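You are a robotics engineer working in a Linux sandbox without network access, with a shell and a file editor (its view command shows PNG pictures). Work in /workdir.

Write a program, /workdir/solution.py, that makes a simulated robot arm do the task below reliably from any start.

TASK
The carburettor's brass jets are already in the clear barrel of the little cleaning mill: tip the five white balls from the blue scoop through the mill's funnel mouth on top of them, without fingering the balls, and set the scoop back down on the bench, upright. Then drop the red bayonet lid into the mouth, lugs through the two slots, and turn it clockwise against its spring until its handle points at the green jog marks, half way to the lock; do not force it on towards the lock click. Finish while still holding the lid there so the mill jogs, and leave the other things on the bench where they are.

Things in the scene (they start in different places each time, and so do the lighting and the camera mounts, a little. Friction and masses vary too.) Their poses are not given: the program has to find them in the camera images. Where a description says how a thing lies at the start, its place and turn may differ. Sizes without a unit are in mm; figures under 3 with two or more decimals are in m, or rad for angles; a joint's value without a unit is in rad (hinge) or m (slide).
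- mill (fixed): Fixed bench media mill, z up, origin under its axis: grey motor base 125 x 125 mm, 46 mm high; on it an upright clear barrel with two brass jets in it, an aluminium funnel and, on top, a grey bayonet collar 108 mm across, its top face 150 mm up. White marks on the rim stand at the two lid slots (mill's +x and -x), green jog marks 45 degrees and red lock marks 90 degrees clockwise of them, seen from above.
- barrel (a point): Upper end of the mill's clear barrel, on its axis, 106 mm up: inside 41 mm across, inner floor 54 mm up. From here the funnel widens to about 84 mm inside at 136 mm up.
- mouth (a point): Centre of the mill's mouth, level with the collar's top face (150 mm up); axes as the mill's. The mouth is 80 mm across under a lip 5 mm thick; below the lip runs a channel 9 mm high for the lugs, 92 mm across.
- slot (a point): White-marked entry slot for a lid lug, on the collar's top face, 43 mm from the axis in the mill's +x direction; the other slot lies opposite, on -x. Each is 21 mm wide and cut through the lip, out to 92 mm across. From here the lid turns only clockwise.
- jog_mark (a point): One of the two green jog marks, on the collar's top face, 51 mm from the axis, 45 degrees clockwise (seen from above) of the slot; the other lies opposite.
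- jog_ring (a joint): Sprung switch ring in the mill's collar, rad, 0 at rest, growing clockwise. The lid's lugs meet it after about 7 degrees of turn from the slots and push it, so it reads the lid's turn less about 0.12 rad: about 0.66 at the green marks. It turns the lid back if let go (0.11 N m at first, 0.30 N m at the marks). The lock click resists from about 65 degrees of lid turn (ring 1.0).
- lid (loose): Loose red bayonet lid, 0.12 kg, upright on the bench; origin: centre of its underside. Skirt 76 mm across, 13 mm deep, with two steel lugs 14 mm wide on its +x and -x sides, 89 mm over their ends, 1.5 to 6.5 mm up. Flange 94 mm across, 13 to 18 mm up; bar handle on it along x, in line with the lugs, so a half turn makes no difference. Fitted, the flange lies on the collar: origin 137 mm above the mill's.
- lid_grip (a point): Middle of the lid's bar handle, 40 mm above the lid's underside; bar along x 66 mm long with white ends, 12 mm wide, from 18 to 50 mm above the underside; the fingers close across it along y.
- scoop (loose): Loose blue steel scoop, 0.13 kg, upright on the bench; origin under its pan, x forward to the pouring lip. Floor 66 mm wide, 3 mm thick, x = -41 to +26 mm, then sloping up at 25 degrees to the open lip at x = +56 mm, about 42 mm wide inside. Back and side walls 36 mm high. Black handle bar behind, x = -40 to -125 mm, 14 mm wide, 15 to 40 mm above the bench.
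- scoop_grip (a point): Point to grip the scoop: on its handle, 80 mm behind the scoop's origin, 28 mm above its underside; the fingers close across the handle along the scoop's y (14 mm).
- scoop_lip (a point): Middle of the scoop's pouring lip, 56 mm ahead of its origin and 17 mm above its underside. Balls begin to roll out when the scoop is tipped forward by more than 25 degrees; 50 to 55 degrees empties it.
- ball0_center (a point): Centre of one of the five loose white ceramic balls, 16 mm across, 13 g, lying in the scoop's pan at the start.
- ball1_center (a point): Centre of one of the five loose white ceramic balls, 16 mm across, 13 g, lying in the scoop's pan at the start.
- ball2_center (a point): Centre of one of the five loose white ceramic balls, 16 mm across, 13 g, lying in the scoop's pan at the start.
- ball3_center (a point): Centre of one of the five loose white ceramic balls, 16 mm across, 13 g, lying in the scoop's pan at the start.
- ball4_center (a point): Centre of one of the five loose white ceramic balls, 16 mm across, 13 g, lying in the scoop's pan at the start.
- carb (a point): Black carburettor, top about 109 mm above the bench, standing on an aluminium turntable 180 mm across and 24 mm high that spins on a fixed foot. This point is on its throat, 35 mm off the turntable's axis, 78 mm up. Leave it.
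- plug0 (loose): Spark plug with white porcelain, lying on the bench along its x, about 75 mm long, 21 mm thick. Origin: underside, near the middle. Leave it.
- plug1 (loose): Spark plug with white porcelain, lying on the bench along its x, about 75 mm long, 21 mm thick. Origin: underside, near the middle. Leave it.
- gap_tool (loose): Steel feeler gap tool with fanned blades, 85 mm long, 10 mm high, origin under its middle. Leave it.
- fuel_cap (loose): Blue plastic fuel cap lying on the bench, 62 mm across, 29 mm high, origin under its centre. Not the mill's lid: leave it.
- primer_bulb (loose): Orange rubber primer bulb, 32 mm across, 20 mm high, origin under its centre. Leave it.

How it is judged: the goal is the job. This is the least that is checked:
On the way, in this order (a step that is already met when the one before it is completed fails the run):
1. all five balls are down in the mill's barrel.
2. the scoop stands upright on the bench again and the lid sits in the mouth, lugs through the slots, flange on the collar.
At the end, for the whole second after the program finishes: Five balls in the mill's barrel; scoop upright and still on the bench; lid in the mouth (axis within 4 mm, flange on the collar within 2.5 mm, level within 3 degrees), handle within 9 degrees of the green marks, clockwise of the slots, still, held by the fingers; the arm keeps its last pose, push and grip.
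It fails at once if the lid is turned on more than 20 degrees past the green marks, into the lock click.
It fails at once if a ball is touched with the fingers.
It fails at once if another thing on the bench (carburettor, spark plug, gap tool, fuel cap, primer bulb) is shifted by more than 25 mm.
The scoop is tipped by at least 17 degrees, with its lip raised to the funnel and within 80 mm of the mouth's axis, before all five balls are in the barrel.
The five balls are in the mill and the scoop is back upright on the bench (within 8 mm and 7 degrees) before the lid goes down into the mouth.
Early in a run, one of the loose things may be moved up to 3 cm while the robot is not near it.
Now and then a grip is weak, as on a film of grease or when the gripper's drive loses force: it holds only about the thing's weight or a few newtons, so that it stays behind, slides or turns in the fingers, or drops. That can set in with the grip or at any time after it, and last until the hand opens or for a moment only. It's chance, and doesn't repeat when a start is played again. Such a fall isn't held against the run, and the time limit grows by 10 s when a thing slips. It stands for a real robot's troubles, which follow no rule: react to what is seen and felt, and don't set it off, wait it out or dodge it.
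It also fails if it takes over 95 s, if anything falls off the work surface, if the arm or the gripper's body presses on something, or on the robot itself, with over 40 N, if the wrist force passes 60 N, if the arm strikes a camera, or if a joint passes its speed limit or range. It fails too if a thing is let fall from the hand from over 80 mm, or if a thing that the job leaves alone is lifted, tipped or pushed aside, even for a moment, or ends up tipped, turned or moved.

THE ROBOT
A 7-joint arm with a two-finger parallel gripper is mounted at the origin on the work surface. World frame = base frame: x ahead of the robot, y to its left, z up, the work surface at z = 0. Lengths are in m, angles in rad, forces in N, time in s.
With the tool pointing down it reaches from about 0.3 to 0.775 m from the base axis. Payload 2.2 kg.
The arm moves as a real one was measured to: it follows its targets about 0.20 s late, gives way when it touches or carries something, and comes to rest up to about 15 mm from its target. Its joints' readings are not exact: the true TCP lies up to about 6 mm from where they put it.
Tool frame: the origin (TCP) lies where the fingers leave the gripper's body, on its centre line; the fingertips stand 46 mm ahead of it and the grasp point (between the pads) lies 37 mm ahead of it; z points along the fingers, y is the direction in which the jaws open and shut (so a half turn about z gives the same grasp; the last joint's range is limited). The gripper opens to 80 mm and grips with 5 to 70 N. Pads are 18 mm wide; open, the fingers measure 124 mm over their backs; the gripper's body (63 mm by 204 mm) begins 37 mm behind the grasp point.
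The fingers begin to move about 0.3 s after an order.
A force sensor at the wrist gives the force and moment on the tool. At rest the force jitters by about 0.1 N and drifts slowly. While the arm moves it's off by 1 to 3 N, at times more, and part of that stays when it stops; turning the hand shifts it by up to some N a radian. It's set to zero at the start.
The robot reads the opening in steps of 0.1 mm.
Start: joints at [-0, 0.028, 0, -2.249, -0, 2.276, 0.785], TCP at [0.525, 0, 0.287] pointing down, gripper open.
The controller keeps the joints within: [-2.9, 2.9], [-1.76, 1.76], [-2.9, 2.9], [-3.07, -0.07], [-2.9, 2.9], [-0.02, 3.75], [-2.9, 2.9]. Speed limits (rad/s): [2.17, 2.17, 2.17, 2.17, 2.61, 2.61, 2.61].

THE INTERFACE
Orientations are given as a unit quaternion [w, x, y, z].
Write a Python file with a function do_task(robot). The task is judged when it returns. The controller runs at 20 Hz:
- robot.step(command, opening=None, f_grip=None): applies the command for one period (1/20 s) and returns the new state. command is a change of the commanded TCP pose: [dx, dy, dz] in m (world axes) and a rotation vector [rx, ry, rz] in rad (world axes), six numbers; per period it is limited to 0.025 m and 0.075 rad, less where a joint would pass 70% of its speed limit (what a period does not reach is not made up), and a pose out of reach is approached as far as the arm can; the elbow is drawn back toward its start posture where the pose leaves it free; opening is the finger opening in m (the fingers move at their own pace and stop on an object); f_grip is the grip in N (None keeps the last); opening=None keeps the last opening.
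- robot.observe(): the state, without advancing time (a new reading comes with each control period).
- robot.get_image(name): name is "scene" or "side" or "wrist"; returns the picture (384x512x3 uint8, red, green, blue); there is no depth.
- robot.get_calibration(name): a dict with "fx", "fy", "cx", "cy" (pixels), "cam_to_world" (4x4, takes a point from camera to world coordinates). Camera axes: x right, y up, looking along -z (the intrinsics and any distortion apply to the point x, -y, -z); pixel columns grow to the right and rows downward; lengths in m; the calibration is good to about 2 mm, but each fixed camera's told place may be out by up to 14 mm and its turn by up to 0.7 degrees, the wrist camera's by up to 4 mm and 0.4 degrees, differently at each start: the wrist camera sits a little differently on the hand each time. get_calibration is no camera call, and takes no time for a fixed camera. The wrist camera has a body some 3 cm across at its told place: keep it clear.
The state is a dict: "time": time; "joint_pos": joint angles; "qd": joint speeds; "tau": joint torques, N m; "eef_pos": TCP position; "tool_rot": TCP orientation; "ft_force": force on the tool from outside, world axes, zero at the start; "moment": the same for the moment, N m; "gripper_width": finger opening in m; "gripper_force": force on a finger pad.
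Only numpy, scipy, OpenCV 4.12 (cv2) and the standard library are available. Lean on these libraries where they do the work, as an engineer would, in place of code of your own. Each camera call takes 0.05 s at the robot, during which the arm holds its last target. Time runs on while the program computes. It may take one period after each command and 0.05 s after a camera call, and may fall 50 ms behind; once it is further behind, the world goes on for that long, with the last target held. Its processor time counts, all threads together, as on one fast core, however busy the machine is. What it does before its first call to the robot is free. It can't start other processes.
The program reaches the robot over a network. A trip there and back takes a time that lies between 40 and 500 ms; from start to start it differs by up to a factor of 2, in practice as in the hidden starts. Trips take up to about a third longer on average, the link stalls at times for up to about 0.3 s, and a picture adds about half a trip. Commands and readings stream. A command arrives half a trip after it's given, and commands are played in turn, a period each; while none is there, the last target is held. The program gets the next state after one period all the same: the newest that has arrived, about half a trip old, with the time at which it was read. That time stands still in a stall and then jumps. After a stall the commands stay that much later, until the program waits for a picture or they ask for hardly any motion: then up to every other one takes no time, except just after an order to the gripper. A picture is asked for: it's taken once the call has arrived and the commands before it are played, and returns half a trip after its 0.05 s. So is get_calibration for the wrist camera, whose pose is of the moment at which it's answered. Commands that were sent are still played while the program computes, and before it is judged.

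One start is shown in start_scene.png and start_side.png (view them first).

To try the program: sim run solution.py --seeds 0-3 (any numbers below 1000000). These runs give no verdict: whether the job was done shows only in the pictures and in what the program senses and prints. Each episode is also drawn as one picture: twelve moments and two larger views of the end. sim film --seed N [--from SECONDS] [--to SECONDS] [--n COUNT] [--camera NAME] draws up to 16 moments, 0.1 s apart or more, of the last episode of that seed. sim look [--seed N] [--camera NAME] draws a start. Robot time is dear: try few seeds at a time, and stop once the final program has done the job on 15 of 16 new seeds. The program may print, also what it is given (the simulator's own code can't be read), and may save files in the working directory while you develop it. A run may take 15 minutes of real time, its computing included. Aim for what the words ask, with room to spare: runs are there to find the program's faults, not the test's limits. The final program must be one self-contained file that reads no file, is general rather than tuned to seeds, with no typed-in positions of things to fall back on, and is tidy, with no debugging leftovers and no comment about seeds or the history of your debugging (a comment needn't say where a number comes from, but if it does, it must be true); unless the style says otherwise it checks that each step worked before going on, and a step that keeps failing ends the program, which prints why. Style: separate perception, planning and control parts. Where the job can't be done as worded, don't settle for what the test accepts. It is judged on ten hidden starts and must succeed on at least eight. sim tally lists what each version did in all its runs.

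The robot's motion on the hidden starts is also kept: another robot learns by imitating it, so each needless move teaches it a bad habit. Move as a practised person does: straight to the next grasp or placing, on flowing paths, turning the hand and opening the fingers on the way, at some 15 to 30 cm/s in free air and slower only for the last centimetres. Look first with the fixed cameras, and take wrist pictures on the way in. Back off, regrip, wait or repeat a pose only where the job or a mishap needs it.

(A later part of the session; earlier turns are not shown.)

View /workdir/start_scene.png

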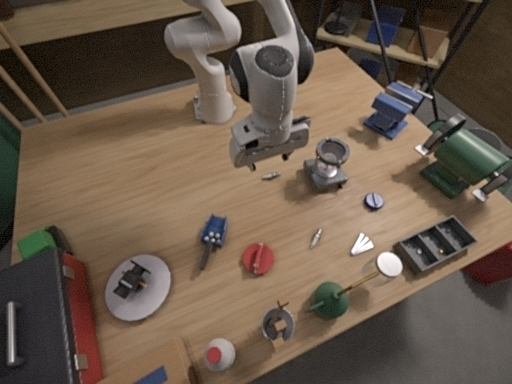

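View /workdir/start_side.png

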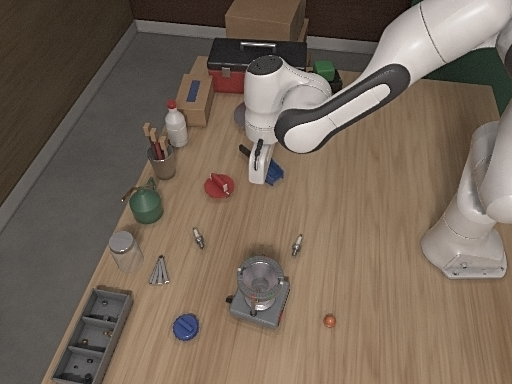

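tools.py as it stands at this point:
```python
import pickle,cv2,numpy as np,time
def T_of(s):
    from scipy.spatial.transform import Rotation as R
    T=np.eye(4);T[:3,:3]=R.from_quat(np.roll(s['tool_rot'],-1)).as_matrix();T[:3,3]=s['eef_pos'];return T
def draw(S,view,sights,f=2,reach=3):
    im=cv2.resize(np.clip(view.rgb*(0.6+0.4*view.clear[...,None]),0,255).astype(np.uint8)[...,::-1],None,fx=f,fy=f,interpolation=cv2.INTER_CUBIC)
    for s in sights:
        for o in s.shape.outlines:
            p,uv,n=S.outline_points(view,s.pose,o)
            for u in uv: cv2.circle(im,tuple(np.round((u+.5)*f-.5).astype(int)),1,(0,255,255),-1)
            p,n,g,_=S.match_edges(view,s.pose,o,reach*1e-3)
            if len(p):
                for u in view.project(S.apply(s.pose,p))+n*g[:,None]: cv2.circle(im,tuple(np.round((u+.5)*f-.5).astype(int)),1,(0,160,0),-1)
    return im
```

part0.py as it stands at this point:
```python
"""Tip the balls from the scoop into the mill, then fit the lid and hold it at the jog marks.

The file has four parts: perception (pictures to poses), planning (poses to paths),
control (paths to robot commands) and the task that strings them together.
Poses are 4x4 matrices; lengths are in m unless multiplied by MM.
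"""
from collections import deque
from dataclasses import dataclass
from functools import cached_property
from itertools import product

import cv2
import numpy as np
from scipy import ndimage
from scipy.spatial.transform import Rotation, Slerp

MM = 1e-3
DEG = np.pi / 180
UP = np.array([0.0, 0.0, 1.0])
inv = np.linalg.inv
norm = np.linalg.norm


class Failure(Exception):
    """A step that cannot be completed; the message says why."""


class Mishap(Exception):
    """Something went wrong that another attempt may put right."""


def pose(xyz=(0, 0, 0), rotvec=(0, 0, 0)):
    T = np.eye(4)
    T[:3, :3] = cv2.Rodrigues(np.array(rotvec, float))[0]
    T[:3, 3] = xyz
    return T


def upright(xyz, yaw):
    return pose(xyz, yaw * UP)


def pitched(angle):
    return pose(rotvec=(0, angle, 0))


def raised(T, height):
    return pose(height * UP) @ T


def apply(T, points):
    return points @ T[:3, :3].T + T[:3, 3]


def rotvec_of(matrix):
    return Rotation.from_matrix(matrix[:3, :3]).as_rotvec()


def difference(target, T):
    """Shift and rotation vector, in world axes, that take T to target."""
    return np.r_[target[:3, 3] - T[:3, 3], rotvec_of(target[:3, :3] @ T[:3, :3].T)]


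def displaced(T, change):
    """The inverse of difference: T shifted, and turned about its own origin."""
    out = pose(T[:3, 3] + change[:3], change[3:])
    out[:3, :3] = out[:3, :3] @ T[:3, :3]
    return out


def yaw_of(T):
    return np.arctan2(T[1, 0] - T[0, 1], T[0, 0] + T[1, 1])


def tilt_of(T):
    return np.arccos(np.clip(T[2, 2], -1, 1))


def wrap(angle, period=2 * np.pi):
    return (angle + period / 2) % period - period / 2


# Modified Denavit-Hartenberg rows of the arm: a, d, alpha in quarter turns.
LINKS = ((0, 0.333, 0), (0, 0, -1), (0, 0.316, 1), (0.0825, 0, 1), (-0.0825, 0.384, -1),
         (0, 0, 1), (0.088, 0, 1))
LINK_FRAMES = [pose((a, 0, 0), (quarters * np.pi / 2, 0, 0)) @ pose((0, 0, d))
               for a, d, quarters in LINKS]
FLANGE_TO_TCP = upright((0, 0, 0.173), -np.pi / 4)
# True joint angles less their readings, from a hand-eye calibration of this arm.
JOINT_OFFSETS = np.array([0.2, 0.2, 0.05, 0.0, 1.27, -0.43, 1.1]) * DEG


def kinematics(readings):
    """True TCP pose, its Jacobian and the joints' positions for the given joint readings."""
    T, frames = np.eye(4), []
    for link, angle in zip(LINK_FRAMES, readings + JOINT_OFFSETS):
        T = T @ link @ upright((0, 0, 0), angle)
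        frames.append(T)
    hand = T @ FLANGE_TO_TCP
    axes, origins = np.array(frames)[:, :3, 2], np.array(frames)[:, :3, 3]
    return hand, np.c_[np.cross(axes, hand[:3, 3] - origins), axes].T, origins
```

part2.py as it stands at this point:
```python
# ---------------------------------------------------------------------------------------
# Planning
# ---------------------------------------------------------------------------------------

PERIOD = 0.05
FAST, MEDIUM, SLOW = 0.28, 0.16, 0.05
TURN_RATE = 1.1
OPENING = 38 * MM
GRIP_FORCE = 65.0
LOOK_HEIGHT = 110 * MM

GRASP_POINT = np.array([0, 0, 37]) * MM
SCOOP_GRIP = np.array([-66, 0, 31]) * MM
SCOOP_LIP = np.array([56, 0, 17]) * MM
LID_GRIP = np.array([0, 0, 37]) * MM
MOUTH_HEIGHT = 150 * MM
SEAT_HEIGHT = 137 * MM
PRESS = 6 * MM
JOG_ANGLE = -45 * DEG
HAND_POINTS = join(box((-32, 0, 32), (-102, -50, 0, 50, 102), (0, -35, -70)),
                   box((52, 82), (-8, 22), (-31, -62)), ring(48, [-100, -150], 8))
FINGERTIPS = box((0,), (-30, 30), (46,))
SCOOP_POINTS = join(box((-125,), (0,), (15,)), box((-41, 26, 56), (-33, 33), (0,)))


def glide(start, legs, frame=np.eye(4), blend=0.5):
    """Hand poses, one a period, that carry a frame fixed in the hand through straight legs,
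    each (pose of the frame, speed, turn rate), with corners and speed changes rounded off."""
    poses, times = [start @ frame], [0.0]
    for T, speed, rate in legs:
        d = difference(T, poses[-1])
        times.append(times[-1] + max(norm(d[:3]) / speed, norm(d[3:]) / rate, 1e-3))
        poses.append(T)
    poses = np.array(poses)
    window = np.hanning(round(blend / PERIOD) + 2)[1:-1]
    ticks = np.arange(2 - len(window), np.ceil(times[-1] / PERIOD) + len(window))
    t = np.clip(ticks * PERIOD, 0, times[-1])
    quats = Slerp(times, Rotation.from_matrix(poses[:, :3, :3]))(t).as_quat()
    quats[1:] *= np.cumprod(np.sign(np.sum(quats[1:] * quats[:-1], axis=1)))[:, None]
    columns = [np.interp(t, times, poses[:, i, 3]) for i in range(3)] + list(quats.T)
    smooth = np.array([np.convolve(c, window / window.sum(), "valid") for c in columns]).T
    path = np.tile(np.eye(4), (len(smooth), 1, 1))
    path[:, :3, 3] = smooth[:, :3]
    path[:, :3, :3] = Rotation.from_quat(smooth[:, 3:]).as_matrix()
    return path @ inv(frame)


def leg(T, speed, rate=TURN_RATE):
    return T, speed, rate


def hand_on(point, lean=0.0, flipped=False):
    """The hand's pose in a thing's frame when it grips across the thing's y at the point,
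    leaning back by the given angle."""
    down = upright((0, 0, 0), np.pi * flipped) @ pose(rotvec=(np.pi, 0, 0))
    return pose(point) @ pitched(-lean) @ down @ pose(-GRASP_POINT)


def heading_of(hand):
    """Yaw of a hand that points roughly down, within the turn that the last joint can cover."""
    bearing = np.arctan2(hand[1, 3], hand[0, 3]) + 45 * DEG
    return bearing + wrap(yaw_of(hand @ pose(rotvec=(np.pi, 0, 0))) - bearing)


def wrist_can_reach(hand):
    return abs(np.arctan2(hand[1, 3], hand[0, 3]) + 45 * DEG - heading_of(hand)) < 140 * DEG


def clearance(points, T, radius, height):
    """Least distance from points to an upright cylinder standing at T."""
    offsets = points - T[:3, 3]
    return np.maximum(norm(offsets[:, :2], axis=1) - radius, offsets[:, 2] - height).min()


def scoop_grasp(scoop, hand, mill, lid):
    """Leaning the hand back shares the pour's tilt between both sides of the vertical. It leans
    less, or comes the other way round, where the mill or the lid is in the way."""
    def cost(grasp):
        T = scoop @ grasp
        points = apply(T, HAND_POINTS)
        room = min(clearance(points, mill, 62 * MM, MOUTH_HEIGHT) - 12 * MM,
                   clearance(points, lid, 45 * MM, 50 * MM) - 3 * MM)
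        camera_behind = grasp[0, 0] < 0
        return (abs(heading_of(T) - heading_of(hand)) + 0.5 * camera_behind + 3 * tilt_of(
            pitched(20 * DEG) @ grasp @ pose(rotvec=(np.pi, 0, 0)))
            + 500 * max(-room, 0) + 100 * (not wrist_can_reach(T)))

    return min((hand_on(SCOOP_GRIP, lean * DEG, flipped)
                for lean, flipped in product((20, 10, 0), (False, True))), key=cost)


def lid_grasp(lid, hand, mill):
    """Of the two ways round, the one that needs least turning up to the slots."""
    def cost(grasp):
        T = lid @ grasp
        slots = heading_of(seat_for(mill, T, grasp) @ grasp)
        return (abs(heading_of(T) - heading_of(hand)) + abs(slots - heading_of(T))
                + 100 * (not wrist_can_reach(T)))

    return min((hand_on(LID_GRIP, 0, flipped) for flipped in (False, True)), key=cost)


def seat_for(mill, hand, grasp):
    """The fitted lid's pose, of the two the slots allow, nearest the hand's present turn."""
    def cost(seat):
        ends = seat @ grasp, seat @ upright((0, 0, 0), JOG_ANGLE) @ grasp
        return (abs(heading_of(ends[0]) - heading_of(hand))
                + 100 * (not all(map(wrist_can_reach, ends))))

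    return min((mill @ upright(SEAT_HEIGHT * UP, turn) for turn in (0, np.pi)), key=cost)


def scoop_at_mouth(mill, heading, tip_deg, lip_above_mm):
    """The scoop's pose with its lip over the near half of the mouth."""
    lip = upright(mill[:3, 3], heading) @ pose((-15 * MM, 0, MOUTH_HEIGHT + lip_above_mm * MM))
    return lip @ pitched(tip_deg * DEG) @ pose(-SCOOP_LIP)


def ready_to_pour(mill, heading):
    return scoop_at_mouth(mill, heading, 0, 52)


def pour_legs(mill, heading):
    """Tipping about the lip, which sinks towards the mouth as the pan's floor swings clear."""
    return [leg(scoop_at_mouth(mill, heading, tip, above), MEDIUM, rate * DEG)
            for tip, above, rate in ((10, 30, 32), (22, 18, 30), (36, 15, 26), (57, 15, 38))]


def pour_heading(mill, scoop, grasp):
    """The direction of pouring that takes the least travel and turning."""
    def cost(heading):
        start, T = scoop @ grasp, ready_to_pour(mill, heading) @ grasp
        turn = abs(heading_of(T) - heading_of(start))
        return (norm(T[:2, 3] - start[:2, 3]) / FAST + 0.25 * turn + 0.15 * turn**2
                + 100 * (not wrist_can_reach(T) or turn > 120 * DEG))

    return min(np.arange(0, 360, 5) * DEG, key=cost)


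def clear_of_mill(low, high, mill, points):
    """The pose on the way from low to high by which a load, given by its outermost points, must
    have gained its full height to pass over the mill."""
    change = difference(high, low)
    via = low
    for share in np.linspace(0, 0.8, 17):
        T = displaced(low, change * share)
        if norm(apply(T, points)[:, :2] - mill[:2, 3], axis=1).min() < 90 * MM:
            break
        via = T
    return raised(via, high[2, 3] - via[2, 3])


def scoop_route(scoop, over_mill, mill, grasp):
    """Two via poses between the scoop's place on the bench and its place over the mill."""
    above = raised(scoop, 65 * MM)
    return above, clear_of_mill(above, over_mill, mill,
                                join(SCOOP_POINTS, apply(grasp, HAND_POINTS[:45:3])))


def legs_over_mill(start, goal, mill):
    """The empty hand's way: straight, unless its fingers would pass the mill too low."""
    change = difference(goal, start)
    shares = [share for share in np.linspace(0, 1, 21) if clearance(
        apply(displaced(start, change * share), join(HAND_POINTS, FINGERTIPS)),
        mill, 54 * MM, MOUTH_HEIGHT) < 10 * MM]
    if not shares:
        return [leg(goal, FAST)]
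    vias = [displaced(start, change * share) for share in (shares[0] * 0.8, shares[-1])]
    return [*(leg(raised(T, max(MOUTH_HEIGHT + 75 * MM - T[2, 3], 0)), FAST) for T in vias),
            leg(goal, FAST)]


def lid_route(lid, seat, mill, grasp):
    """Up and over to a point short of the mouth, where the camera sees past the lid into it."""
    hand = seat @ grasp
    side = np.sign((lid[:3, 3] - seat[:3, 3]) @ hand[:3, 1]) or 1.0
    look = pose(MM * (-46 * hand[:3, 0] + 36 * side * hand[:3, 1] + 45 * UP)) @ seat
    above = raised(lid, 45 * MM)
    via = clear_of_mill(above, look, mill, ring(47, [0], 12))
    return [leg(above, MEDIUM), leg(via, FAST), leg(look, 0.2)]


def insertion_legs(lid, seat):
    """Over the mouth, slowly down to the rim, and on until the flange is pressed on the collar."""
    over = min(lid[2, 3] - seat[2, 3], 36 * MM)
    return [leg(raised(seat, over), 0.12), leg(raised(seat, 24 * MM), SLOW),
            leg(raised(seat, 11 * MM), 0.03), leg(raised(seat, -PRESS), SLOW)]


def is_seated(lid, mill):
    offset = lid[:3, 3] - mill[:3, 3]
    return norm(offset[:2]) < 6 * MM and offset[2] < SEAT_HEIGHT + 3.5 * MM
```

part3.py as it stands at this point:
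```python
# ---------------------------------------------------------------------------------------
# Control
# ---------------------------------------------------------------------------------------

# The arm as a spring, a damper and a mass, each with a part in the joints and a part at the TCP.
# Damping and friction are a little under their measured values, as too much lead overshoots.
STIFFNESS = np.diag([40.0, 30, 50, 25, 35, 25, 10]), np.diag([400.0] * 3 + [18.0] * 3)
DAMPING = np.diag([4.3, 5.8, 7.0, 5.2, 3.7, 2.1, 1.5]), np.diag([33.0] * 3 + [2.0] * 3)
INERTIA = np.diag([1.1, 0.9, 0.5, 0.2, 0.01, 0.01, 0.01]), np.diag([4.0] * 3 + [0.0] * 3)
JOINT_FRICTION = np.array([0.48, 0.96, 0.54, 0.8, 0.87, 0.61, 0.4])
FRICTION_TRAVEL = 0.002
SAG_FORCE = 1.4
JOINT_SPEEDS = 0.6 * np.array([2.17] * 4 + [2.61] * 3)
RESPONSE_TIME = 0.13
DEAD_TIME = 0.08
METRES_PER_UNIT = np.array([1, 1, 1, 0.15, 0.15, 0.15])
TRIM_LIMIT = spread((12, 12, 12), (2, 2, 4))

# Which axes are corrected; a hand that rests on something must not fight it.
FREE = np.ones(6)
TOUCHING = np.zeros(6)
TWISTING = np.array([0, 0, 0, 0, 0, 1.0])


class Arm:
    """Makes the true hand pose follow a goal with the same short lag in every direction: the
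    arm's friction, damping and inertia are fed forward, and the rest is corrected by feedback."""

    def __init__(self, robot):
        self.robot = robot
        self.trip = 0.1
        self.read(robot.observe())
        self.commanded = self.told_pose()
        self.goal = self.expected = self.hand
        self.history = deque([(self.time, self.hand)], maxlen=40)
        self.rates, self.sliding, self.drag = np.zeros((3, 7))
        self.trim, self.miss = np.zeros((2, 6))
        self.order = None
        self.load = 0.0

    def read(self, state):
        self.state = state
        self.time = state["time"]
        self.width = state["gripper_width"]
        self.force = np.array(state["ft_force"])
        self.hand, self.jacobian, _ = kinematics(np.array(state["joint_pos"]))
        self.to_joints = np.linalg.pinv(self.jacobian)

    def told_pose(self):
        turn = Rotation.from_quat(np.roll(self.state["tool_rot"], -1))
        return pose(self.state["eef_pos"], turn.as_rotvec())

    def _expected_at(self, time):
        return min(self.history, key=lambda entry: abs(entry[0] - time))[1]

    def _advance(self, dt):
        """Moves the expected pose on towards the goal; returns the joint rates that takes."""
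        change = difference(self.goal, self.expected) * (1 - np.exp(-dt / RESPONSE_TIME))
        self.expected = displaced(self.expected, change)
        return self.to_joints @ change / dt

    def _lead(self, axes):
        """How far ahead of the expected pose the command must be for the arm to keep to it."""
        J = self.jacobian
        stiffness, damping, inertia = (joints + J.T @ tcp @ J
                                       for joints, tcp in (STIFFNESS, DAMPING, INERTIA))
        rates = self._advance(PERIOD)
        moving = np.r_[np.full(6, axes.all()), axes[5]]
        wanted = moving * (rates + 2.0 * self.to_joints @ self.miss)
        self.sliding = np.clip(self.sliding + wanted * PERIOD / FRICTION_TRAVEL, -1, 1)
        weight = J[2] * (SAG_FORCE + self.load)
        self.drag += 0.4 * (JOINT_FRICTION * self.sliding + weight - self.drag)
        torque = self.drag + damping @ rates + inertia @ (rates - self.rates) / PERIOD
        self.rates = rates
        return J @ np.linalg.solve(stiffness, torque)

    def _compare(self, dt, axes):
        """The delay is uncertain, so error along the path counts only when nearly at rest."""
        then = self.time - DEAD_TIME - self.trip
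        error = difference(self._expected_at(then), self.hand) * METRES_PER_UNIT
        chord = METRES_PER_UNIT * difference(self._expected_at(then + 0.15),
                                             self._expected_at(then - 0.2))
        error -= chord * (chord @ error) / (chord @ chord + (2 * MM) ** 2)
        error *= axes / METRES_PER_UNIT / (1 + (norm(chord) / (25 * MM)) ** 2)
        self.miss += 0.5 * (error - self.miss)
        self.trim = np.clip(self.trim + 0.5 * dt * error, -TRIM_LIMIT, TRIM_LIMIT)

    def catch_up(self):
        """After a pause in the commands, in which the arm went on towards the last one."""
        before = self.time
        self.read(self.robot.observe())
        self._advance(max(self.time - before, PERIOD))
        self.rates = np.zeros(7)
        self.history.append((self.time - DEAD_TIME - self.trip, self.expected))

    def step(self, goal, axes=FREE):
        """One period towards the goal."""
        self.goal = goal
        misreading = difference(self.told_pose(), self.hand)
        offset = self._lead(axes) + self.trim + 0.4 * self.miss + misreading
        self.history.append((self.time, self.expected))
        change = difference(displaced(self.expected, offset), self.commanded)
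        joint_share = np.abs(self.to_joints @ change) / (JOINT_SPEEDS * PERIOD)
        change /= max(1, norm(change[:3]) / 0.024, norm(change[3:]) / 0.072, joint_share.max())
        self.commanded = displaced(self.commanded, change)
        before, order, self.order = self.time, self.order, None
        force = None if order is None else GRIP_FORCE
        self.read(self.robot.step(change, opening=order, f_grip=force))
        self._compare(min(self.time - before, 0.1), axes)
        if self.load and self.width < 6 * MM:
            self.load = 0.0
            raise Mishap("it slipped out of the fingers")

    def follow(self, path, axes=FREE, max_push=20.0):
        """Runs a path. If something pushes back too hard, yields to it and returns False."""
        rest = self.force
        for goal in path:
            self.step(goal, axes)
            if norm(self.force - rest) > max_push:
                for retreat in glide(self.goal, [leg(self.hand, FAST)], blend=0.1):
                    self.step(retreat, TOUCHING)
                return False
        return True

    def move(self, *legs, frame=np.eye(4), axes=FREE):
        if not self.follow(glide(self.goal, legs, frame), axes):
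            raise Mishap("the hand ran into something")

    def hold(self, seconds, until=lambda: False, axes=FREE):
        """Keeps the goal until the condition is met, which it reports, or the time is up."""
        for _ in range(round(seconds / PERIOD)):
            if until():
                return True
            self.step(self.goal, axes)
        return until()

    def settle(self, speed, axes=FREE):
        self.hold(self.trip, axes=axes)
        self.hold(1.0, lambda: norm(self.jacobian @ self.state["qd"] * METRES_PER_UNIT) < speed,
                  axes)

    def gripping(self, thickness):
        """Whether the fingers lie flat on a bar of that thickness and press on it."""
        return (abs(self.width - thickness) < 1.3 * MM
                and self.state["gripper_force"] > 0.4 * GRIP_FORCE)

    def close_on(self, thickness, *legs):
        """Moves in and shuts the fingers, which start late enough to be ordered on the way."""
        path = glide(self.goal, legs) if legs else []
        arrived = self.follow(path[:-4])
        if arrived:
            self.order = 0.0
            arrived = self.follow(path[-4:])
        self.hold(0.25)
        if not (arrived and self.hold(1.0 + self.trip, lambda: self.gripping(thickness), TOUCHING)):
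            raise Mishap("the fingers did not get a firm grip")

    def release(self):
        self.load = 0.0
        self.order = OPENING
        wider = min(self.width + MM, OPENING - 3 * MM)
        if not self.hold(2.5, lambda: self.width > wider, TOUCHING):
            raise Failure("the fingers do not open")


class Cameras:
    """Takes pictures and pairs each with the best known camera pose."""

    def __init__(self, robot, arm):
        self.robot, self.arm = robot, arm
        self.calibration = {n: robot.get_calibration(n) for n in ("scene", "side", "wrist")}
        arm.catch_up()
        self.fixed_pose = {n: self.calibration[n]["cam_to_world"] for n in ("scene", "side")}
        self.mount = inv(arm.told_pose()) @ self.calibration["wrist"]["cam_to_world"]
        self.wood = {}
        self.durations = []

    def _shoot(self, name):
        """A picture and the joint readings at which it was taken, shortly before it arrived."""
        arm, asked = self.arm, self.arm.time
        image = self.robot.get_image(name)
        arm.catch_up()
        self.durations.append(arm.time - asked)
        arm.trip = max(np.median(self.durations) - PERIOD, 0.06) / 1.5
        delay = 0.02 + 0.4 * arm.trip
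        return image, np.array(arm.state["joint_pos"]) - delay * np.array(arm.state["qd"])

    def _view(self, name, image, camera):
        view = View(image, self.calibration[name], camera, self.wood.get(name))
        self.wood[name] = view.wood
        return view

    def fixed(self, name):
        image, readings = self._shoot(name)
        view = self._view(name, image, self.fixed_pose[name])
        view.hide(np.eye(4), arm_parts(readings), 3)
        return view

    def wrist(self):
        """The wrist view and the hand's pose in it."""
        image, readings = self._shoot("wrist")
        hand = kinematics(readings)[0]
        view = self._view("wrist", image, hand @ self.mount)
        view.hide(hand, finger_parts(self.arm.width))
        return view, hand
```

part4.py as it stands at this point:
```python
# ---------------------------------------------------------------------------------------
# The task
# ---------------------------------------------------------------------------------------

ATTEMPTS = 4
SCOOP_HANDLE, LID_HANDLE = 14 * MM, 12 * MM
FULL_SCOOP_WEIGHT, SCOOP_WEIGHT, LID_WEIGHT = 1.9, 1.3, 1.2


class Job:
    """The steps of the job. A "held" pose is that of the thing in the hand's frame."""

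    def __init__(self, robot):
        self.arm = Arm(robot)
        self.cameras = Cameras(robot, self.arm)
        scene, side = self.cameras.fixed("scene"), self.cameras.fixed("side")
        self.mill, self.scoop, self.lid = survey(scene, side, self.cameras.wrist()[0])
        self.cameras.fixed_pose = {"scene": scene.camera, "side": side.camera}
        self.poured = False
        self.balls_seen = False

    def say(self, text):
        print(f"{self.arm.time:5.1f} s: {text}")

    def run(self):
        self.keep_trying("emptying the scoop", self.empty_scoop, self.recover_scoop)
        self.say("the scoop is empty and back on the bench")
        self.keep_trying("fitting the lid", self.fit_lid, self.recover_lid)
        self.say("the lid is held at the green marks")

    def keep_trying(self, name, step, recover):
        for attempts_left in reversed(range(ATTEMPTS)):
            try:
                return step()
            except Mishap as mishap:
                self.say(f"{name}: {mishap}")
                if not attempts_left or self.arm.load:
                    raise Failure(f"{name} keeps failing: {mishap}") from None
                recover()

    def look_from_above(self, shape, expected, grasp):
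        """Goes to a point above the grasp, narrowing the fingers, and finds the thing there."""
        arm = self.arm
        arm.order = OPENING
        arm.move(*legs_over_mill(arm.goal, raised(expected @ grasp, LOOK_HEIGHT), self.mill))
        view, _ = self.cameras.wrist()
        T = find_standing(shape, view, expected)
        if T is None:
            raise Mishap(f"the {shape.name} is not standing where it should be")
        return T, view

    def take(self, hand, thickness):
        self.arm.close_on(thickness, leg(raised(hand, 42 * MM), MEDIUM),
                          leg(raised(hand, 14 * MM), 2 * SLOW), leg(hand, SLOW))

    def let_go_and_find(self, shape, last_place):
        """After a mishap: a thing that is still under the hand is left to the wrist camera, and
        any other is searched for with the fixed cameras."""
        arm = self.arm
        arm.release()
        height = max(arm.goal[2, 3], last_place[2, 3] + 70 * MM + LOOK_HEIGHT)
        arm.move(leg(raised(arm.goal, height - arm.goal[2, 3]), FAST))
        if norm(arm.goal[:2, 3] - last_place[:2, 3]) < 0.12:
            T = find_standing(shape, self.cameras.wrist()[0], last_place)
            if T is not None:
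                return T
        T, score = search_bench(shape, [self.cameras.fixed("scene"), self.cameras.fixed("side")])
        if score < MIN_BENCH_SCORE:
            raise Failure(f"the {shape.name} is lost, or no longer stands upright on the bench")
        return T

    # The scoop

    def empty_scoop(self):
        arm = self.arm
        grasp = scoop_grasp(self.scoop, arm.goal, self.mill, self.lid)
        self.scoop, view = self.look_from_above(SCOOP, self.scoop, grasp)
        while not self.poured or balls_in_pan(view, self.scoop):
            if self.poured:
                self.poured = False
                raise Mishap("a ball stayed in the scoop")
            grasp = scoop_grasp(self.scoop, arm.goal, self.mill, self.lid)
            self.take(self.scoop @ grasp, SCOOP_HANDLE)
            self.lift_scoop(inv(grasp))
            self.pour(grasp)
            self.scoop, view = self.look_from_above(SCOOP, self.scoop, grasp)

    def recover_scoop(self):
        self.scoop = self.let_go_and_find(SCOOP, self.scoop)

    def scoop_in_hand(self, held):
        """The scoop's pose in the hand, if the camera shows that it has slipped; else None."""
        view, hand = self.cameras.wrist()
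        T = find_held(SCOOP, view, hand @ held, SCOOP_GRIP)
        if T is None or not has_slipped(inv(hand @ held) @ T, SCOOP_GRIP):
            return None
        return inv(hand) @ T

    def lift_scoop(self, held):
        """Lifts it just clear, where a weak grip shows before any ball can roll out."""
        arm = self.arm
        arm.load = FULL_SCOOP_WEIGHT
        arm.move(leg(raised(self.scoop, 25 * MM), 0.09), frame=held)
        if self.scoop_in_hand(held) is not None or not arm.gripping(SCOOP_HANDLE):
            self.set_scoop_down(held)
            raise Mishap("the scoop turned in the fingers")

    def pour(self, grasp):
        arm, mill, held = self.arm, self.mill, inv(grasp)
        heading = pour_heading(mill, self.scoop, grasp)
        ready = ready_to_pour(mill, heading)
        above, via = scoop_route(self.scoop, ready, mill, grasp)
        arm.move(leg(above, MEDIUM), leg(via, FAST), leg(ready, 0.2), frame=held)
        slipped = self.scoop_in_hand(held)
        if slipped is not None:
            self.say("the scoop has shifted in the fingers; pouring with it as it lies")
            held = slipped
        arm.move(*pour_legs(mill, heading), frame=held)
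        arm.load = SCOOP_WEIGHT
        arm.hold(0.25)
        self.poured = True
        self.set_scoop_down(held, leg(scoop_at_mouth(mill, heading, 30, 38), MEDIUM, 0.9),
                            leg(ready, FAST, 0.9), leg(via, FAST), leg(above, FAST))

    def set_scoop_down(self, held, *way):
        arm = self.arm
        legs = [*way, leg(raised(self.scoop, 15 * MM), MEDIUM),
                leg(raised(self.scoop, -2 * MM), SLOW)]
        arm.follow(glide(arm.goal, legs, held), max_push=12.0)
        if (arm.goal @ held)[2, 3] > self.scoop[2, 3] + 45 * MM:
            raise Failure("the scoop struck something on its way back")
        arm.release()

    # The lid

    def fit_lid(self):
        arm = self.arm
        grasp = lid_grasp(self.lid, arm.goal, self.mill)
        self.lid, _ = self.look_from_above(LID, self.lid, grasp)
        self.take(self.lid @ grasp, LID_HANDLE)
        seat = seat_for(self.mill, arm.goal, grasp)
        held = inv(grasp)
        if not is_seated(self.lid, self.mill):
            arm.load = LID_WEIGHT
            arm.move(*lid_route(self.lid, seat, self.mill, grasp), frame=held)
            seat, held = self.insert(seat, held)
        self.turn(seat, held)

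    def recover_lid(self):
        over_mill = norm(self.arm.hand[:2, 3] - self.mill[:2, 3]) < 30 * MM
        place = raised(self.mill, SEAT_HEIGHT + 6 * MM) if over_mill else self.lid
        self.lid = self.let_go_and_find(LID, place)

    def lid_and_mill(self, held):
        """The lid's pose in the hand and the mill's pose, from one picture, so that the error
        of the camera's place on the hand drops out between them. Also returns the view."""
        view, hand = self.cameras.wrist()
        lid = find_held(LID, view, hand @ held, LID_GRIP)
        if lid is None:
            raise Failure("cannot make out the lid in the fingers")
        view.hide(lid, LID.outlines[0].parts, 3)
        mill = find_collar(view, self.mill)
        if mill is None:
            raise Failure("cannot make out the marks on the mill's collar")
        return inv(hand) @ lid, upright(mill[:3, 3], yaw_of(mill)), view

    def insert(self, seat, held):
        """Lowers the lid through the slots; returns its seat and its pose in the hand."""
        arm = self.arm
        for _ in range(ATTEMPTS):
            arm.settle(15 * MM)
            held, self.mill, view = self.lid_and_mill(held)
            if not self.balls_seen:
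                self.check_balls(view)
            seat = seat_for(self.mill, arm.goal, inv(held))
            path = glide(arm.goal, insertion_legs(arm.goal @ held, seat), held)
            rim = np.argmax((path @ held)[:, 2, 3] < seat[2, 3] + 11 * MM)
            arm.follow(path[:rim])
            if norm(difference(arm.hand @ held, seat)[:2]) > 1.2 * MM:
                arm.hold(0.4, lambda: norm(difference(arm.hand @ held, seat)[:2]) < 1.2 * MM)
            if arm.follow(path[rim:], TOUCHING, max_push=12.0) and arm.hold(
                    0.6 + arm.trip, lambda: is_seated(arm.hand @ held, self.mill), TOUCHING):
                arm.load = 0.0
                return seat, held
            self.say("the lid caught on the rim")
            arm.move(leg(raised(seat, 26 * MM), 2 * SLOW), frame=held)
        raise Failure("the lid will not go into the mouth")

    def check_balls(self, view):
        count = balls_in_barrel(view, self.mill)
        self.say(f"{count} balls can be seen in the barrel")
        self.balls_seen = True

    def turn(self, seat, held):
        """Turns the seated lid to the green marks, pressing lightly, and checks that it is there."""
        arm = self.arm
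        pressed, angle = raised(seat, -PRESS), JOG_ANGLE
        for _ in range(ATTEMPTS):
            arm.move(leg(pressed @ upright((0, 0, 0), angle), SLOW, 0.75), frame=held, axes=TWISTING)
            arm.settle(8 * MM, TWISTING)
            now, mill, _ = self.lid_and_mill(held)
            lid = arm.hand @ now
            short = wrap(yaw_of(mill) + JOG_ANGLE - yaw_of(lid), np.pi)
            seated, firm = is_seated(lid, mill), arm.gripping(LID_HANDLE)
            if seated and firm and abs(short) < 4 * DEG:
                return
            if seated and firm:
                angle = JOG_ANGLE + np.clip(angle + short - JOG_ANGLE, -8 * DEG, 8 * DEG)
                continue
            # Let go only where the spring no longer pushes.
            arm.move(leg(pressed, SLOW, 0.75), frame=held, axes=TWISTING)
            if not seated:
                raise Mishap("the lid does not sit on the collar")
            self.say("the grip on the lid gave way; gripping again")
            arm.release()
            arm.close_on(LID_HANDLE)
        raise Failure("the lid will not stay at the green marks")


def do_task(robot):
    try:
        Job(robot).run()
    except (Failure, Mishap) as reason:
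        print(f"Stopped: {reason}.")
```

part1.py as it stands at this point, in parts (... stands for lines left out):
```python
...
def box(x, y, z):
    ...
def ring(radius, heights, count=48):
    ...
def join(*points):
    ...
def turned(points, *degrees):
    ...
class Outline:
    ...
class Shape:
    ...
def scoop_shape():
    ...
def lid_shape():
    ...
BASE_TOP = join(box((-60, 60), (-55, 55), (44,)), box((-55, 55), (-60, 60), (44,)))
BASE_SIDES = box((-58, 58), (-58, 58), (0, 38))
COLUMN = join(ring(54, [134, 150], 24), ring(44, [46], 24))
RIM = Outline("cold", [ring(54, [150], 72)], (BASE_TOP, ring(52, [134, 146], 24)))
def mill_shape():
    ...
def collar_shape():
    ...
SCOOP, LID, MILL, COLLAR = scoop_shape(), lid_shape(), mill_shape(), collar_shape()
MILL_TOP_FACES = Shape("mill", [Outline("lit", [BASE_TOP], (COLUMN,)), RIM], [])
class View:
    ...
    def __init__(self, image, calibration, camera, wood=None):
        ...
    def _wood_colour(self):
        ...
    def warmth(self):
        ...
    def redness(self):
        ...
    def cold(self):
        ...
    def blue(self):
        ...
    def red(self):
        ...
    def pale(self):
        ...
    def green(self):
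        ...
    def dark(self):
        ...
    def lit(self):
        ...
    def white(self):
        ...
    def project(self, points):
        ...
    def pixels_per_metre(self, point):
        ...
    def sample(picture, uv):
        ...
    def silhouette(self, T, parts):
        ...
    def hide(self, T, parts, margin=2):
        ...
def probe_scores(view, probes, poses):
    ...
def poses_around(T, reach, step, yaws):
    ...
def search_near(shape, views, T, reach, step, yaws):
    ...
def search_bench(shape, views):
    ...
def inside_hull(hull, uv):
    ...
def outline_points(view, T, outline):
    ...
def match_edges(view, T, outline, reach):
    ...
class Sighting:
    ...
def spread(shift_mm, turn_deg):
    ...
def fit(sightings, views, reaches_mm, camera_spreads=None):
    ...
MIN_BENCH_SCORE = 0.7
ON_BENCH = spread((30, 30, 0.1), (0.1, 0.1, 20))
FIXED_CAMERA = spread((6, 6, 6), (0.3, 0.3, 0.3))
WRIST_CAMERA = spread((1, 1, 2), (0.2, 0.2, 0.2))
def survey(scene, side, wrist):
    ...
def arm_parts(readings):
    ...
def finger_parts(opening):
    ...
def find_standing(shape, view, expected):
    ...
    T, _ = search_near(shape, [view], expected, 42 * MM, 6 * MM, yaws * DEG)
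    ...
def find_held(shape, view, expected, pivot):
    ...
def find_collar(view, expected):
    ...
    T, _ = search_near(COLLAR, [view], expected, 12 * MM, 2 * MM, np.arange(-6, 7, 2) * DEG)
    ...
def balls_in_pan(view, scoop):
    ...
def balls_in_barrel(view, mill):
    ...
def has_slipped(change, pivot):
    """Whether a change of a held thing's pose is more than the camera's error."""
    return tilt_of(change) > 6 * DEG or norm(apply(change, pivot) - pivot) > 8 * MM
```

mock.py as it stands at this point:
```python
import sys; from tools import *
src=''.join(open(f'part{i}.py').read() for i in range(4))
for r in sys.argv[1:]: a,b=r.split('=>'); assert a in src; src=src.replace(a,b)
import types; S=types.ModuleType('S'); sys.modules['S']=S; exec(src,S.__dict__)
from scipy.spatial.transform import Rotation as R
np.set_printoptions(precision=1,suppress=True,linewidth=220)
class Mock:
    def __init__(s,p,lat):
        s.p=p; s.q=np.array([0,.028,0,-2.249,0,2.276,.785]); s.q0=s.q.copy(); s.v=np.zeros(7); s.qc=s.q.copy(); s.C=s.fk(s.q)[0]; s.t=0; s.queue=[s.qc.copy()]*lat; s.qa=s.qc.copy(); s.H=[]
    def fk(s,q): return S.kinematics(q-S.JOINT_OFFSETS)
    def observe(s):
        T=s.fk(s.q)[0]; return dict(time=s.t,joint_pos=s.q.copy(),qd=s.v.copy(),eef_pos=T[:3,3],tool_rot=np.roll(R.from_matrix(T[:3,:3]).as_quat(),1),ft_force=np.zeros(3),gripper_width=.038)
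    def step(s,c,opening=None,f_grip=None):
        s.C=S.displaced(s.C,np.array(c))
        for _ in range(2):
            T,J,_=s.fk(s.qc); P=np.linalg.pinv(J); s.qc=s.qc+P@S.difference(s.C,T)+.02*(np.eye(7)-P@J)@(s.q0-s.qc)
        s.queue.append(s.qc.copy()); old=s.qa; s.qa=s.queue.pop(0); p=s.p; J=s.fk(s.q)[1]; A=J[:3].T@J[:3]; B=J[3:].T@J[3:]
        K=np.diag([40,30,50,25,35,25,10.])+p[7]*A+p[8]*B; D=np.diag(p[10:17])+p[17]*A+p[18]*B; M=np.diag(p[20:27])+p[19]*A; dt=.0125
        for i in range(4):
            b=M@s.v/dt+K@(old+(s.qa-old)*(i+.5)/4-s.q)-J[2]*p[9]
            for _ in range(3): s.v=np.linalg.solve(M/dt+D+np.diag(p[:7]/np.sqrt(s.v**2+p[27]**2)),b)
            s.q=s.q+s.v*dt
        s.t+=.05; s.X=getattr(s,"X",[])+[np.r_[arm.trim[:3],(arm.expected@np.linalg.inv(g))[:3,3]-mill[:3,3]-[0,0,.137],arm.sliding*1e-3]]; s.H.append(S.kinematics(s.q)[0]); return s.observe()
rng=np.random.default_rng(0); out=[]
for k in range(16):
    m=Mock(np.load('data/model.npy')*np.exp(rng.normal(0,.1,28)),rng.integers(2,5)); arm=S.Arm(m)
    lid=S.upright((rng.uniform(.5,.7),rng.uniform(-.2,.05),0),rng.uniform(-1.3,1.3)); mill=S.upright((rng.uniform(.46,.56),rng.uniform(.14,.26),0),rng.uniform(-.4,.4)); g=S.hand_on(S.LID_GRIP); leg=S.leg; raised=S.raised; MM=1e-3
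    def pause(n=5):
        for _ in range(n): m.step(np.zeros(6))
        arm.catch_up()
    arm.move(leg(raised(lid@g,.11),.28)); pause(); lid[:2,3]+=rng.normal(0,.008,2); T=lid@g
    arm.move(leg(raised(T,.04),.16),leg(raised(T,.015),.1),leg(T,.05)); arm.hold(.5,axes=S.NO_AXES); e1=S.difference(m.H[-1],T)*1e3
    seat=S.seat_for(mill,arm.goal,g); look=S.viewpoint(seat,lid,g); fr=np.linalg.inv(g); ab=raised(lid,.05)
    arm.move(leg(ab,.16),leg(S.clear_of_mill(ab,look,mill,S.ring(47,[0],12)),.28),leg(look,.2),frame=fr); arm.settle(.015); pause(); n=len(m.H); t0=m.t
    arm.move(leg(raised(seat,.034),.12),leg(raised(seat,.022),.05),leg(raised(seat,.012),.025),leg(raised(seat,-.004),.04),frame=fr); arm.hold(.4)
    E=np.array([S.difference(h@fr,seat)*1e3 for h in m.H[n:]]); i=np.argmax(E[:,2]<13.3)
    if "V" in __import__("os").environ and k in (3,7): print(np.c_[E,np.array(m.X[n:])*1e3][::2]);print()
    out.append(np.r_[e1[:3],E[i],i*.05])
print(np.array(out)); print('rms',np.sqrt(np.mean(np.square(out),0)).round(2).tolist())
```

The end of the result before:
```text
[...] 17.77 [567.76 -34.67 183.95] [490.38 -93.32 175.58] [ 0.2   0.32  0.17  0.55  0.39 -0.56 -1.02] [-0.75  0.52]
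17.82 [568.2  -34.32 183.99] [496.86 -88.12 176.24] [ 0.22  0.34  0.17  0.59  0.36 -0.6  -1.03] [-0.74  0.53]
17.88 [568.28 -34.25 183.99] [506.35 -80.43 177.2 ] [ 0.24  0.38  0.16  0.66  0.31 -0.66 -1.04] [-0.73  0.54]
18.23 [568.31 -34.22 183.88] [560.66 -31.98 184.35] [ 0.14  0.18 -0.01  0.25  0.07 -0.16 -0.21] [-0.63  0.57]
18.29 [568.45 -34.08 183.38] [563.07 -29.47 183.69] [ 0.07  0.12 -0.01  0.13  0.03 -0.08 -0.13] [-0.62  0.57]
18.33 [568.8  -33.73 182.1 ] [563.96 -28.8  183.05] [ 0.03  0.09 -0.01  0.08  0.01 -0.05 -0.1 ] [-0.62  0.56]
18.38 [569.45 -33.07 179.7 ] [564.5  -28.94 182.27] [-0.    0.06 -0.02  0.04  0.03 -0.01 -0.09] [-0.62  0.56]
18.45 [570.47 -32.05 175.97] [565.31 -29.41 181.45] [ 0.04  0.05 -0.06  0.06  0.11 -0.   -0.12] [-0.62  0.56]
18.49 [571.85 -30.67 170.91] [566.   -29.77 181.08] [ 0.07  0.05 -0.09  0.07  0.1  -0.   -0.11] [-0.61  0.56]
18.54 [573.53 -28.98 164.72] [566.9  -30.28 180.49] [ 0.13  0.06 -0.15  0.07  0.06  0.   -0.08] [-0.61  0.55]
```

```bash
cd /workdir; python3 - <<'E'
s=open('part0.py').read()
a=s.index("def kinematics")
s=s[:a]+'''def kinematics(readings):
    """True TCP pose, its Jacobian and the joints' positions for the given joint readings."""
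    angles = readings + JOINT_OFFSETS
    turns = np.tile(np.eye(4), (7, 1, 1))
    turns[:, 0, 0] = turns[:, 1, 1] = np.cos(angles)
    turns[:, 1, 0], turns[:, 0, 1] = np.sin(angles), -np.sin(angles)
    frames = np.array(list(accumulate(LINK_FRAMES @ turns, np.matmul)))
    hand = frames[-1] @ FLANGE_TO_TCP
    axes, origins = frames[:, :3, 2], frames[:, :3, 3]
    return hand, np.hstack([np.cross(axes, hand[:3, 3] - origins), axes]).T, origins


'''
s=s.replace("from itertools import product","from itertools import accumulate, product")
s=s.replace('''LINK_FRAMES = [pose((a, 0, 0), (quarters * np.pi / 2, 0, 0)) @ pose((0, 0, d))
               for a, d, quarters in LINKS]''','''LINK_FRAMES = np.array([pose((a, 0, 0), (quarters * np.pi / 2, 0, 0)) @ pose((0, 0, d))
                        for a, d, quarters in LINKS])''')
s=s.replace("    return Rotation.from_matrix(matrix[:3, :3]).as_rotvec()","    return Rotation.from_matrix(matrix[:3, :3]).as_rotvec()")
open('part0.py','w').write(s)
s=open('part2.py').read()
a=s.index("def heading_of"); b=s.index("def clearance")
s=s[:a]+'''def joint_path(joints, hand_poses):
    """Roughly the joint angles at each of a series of poses, the elbow keeping to its posture."""
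    path = [joints]
    for T in hand_poses:
        for _ in range(10):
            hand, J, _ = kinematics(joints)
            error, pull = difference(T, hand), 0.3 * (START_POSTURE - joints)
            step = pull + J.T @ np.linalg.solve(J @ J.T + 1e-4 * np.eye(6), error - J @ pull)
            joints = joints + step / max(1, np.abs(step).max() / 0.7)
            if norm(error * METRES_PER_UNIT) < 0.03:
                break
        path.append(joints)
    return np.array(path)


def effort(path):
    """The cost of a joint path: its length, and much more where it comes near a joint's limit."""
    margins = np.minimum(path[1:] - JOINT_RANGE[0], JOINT_RANGE[1] - path[1:]).min(axis=0)
    return norm(np.diff(path, axis=0), axis=1).sum() + 60 * np.sum(np.maximum(0.45 - margins, 0) ** 2)


'''+s[b:]
a=s.index("def scoop_grasp"); b=s.index("def scoop_at_mouth")
s=s[:a]+'''def scoop_grasp(scoop, joints, mill, lid):
    """Leaning the hand back shares the pour's tilt between both sides of the vertical. It leans
    less, or comes the other way round, where the mill, the lid or the joints ask for it."""
    def cost(option):
        lean, flipped = option
        T = scoop @ hand_on(SCOOP_GRIP, lean, flipped)
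        points = apply(T, HAND_POINTS)
        room = min(clearance(points, mill, 62 * MM, MOUTH_HEIGHT) - 15 * MM,
                   clearance(points, lid, 45 * MM, 50 * MM) - 3 * MM)
        return (effort(joint_path(joints, [raised(T, LOOK_HEIGHT), raised(T, 2 * LOOK_HEIGHT)]))
                + 0.6 * flipped - 4 * lean + 500 * max(-room, 0))

    return hand_on(SCOOP_GRIP, *min(product((20 * DEG, 10 * DEG, 0), (False, True)), key=cost))


def lid_grasp(lid, joints, mill):
    """Of the two ways round, the one that takes the least effort up to the green marks."""
    def cost(grasp):
        path = joint_path(joints, [lid @ grasp])
        return effort(path) + min(effort(jog_path(path[-1], seat, grasp)) for seat in seats(mill))

    return min((hand_on(LID_GRIP, 0, flipped) for flipped in (False, True)), key=cost)


def seats(mill):
    """The two poses in which the slots take the lid."""
    return [mill @ upright(SEAT_HEIGHT * UP, turn) for turn in (0, np.pi)]


def jog_path(joints, seat, grasp):
    return joint_path(joints, [seat @ grasp, seat @ upright((0, 0, 0), JOG_ANGLE) @ grasp])


def seat_for(mill, joints, grasp):
    return min(seats(mill), key=lambda seat: effort(jog_path(joints, seat, grasp)))


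'''+s[b:]
a=s.index("def pour_heading"); b=s.index("def clear_of_mill")
s=s[:a]+'''def pour_heading(mill, scoop, grasp, joints):
    """The direction of pouring that takes the least effort and travel."""
    def cost(heading):
        ready = ready_to_pour(mill, heading)
        halfway = displaced(raised(scoop, 0.1), difference(ready, raised(scoop, 0.1)) / 2)
        poses = [halfway, ready, pour_legs(mill, heading)[-1][0]]
        travel = norm(difference(ready @ grasp, scoop @ grasp)[:2])
        return effort(joint_path(joints, [T @ grasp for T in poses])) + 5 * travel

    return min(yaw_of(scoop) + np.arange(-100, 101, 20) * DEG, key=cost)


'''+s[b:]
s=s.replace("TURN_RATE = 1.1\n","TURN_RATE = 1.0\n").replace("PRESS = 6","PRESS = 5")
s=s.replace("GRASP_POINT =",'''START_POSTURE = np.array([0, 0.028, 0, -2.249, 0, 2.276, 0.785])
JOINT_RANGE = np.array([[-2.9, -1.76, -2.9, -3.07, -2.9, -0.02, -2.9],
                        [2.9, 1.76, 2.9, -0.07, 2.9, 3.75, 2.9]])
METRES_PER_UNIT = np.array([1, 1, 1, 0.15, 0.15, 0.15])

GRASP_POINT =''')
open('part2.py','w').write(s)
s=open('part3.py').read()
s=s.replace("METRES_PER_UNIT = np.array([1, 1, 1, 0.15, 0.15, 0.15])\n","")
s=s.replace('''        self.hand, self.jacobian, _ = kinematics(np.array(state["joint_pos"]))''','''        self.joints = np.array(state["joint_pos"])
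        self.hand, self.jacobian, _ = kinematics(self.joints)''').replace('np.array(arm.state["joint_pos"]) - delay','arm.joints - delay')
s=s.replace('''        change /= max(1, norm(change[:3]) / 0.024, norm(change[3:]) / 0.072, joint_share.max())
''','''        self.demand = max(1, norm(change[:3]) / 0.024, norm(change[3:]) / 0.072, joint_share.max())
        change /= self.demand
''').replace("        self.order = None\n        self.load","        self.demand = 1.0\n        self.order = None\n        self.load")
s=s.replace('''        """Runs a path. If something pushes back too hard, yields to it and returns False."""''','''        """Runs a path, more slowly where the speed limits ask for it. If something pushes back
        too hard, yields to it and returns False."""''')
s=s.replace('''            self.step(goal, axes)
            if norm''','''            self.step(goal, axes)
            if self.demand > 2:
                self.step(goal, axes)
            if norm''')
open('part3.py','w').write(s)
s=open('part4.py').read()
s=s.replace("scoop_grasp(self.scoop, arm.goal,","scoop_grasp(self.scoop, arm.joints,").replace("lid_grasp(self.lid, arm.goal,","lid_grasp(self.lid, arm.joints,").replace("seat_for(self.mill, arm.goal,","seat_for(self.mill, arm.joints,").replace("self.scoop, grasp)\n        ready","self.scoop, grasp, arm.joints)\n        ready")
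open('part4.py','w').write(s)
s=open('part1.py').read()
s=s.replace("tilt_of(change) > 6 * DEG or norm(apply(change, pivot) - pivot) > 8 * MM","tilt_of(change) > 8 * DEG or norm(apply(change, pivot) - pivot) > 9 * MM")
open('part1.py','w').write(s)
E
cat > plan_test.py <<'E'
from tools import *
open('S.py','w').write(''.join(open(f'part{i}.py').read() for i in range(5))); import S
from S import *
np.set_printoptions(precision=2,suppress=True,linewidth=220)
rng=np.random.default_rng(1); R=[]
def track(q,path,pull):
    Q=[]
    for T in path:
        for _ in range(1):
            h,J,_=kinematics(q); P=np.linalg.pinv(J); q=q+P@difference(T,h)+pull*(np.eye(7)-P@J)@(START_POSTURE-q)
        Q.append(q)
    return np.array(Q)
for k in range(160):
    while 1:
        mill=upright((rng.uniform(.46,.56),rng.uniform(.14,.26),0),rng.uniform(-.45,.45)); sc=upright((rng.uniform(.37,.61),rng.uniform(-.31,.04),0),rng.uniform(-np.pi,np.pi)); lid=upright((rng.uniform(.5,.72),rng.uniform(-.2,.08),0),rng.uniform(-1.6,1.6))
        pts=apply(sc,SCOOP_POINTS)
        if norm(sc[:2,3])>.45 and norm(sc[:2,3]-mill[:2,3])>.2 and norm(lid[:2,3]-mill[:2,3])>.17 and norm(pts[:,:2]-lid[:2,3],axis=1).min()>.075 and norm(pts[:,:2]-mill[:2,3],axis=1).min()>.11: break
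    q=START_POSTURE.copy(); H=[kinematics(q)[0]]; Q=[q]; mv=[]
    def go(legs,fr=np.eye(4)):
        p=glide(H[-1],legs,fr); H.extend(p); Q.extend(track(Q[-1],p,.05))
    t=time.process_time(); g=scoop_grasp(sc,q,mill,lid); t1=time.process_time()-t; go(legs_over_mill(H[-1],raised(sc@g,LOOK_HEIGHT),mill)); g2=scoop_grasp(sc,Q[-1],mill,lid); same=np.allclose(g,g2); go([leg(sc@g,.1)]); fr=inv(g); n0=len(H)
    t=time.process_time(); hd=pour_heading(mill,sc,g,Q[-1]); t2=time.process_time()-t; ready=ready_to_pour(mill,hd); ab,via=scoop_route(sc,ready,mill,g)
    go([leg(ab,MEDIUM),leg(via,FAST),leg(ready,.2)],fr); go(pour_legs(mill,hd),fr); go([leg(scoop_at_mouth(mill,hd,30,38),MEDIUM,.9),leg(ready,FAST,.9),leg(via,FAST),leg(ab,FAST),leg(sc,.1)],fr)
    SP=join(box((-125,),(0,),(15,)),box((-41,0,26),(-33,0,33),(0,)),box((56,),(-24,24),(12,)))
    cs=min(clearance(apply(T@fr,SP),mill,54e-3,.15) for T in H[n0:])
    go([leg(raised(sc@g,LOOK_HEIGHT),FAST)]); lg=lid_grasp(lid,Q[-1],mill); lo=legs_over_mill(H[-1],raised(lid@lg,LOOK_HEIGHT),mill); go(lo); go([leg(lid@lg,.1)]); seat=seat_for(mill,Q[-1],lg); n1=len(H); go(lid_route(lid,seat,mill,lg),inv(lg))
    cl=min(clearance(apply(T@inv(lg),ring(47,[0],24)),mill,54e-3,.15) for T in H[n1:])
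    ch=min(clearance(apply(T,join(HAND_POINTS,FINGERTIPS)),mill,54e-3,.15) for T in H)
    go([leg(seat@lg,.1),leg(seat@upright((0,0,0),JOG_ANGLE)@lg,.1)])
    Q=np.array(Q); m=np.minimum(Q-JOINT_RANGE[0],JOINT_RANGE[1]-Q).min(0); v=(abs(np.diff(Q,axis=0))/.05/np.array([2.17]*4+[2.61]*3)).max()
    R.append([m.min(),m.argmin()+1,v,cs*1e3,cl*1e3,ch*1e3,np.degrees(tilt_of(g@pose(rotvec=(np.pi,0,0)))),g[0,0]<0,np.degrees(wrap(hd-yaw_of(sc))),len(H)*.05,t1,t2,same,len(lo),*sc[:2,3],np.degrees(yaw_of(sc))])
R=np.array(R); print('margin joint speed c_scoop c_lid c_hand lean flip dhead T t1 t2 same legs')
for p in (0,5,50,95,100): print(p,np.percentile(R,p,axis=0))
print(R.mean(0)); print(R[np.argsort(R[:,0])[:5]]); print(R[np.argsort(-R[:,2])[:4]]); print(R[np.argsort(R[:,5])[:4]])
E
OMP_NUM_THREADS=1 python3 plan_test.py
```

```text
margin joint speed c_scoop c_lid c_hand lean flip dhead T t1 t2 same legs
0 [  -0.      4.      0.39   10.9    27.23   10.36    0.      0.    -80.     17.55    0.01    0.02    0.      1.      0.37   -0.31 -179.86]
5 [   0.27    4.      0.44   10.9    28.     24.93    0.      0.    -60.     18.35    0.01    0.02    0.      1.      0.38   -0.3  -174.13]
50 [  0.46   7.     0.57  10.9   30.14  57.    20.     1.    40.    20.25   0.01   0.03   1.     1.     0.49  -0.22 -19.41]
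95 [  0.62   7.     1.01  10.9   31.53  59.87  20.     1.   100.    22.05   0.01   0.04   1.     1.     0.59  -0.03 159.24]
100 [  0.82   7.     4.37  10.9   31.92  60.    20.     1.   100.    23.55   0.02   0.06   1.     1.     0.61   0.03 177.2 ]
[  0.46   5.61   0.64  10.9   30.13  51.07  16.56   0.62  29.75  20.24   0.01   0.03   0.94   1.     0.49  -0.2  -14.59]
[[ -0.     7.     0.96  10.9   30.23  55.98  20.     0.     0.    22.25   0.01   0.06   1.     1.     0.51  -0.23 -65.3 ]
 [  0.06   7.     0.92  10.9   30.01  36.59  20.     0.     0.    21.45   0.01   0.03   1.     1.     0.52  -0.24 -59.45]
 [  0.15   7.     1.34  10.9   29.27  57.54  20.     0.     0.    20.7    0.01   0.03   1.     1.     0.55  -0.2  -49.97]
 [  0.18   7.     0.58  10.9   29.79  57.49  20.     0.    20.    21.35   0.01   0.04   1.     1.     0.6   -0.24 -66.18]
 [  0.2    4.     0.46  10.9   30.99  60.     0.     0.   100.    20.9    0.01   0.04   1.     1.     0.38  -0.24 -32.36]]
[[  0.2    7.     4.37  10.9   30.27  57.54  20.     0.     0.    21.5    0.01   0.03   1.     1.     0.56  -0.28 -47.66]
 [  0.3    7.     2.58  10.9   29.44  57.44  20.     0.    60.    21.05   0.01   0.04   1.     1.     0.48  -0.29 -91.9 ]
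 [  0.47   4.     2.07  10.9   30.36  42.64  20.     0.   -20.    20.5    0.01   0.03   1.     1.     0.56  -0.2  -45.34]
 [  0.34   6.     1.55  10.9   29.98  57.98  20.     0.   100.    19.7    0.01   0.02   1.     1.     0.53  -0.17 -21.79]]
[[   0.52    4.      0.66   10.9    27.61   10.36   20.      1.     80.     21.45    0.01    0.03    1.      1.      0.52   -0.23   70.58]
 [   0.55    4.      0.5    10.9    29.2    15.31   20.      1.     80.     20.8     0.01    0.02    1.      1.      0.37   -0.27 -132.75]
 [   0.37    4.      0.5    10.9    27.95   18.54    0.      0.    100.     20.5     0.01    0.03    1.      1.      0.46   -0.16  -47.04]
 [   0.42    7.      0.57   10.9    28.33   19.81   20.      1.    -40.     17.55    0.01    0.04    1.      1.      0.46   -0.11 -177.08]]
```

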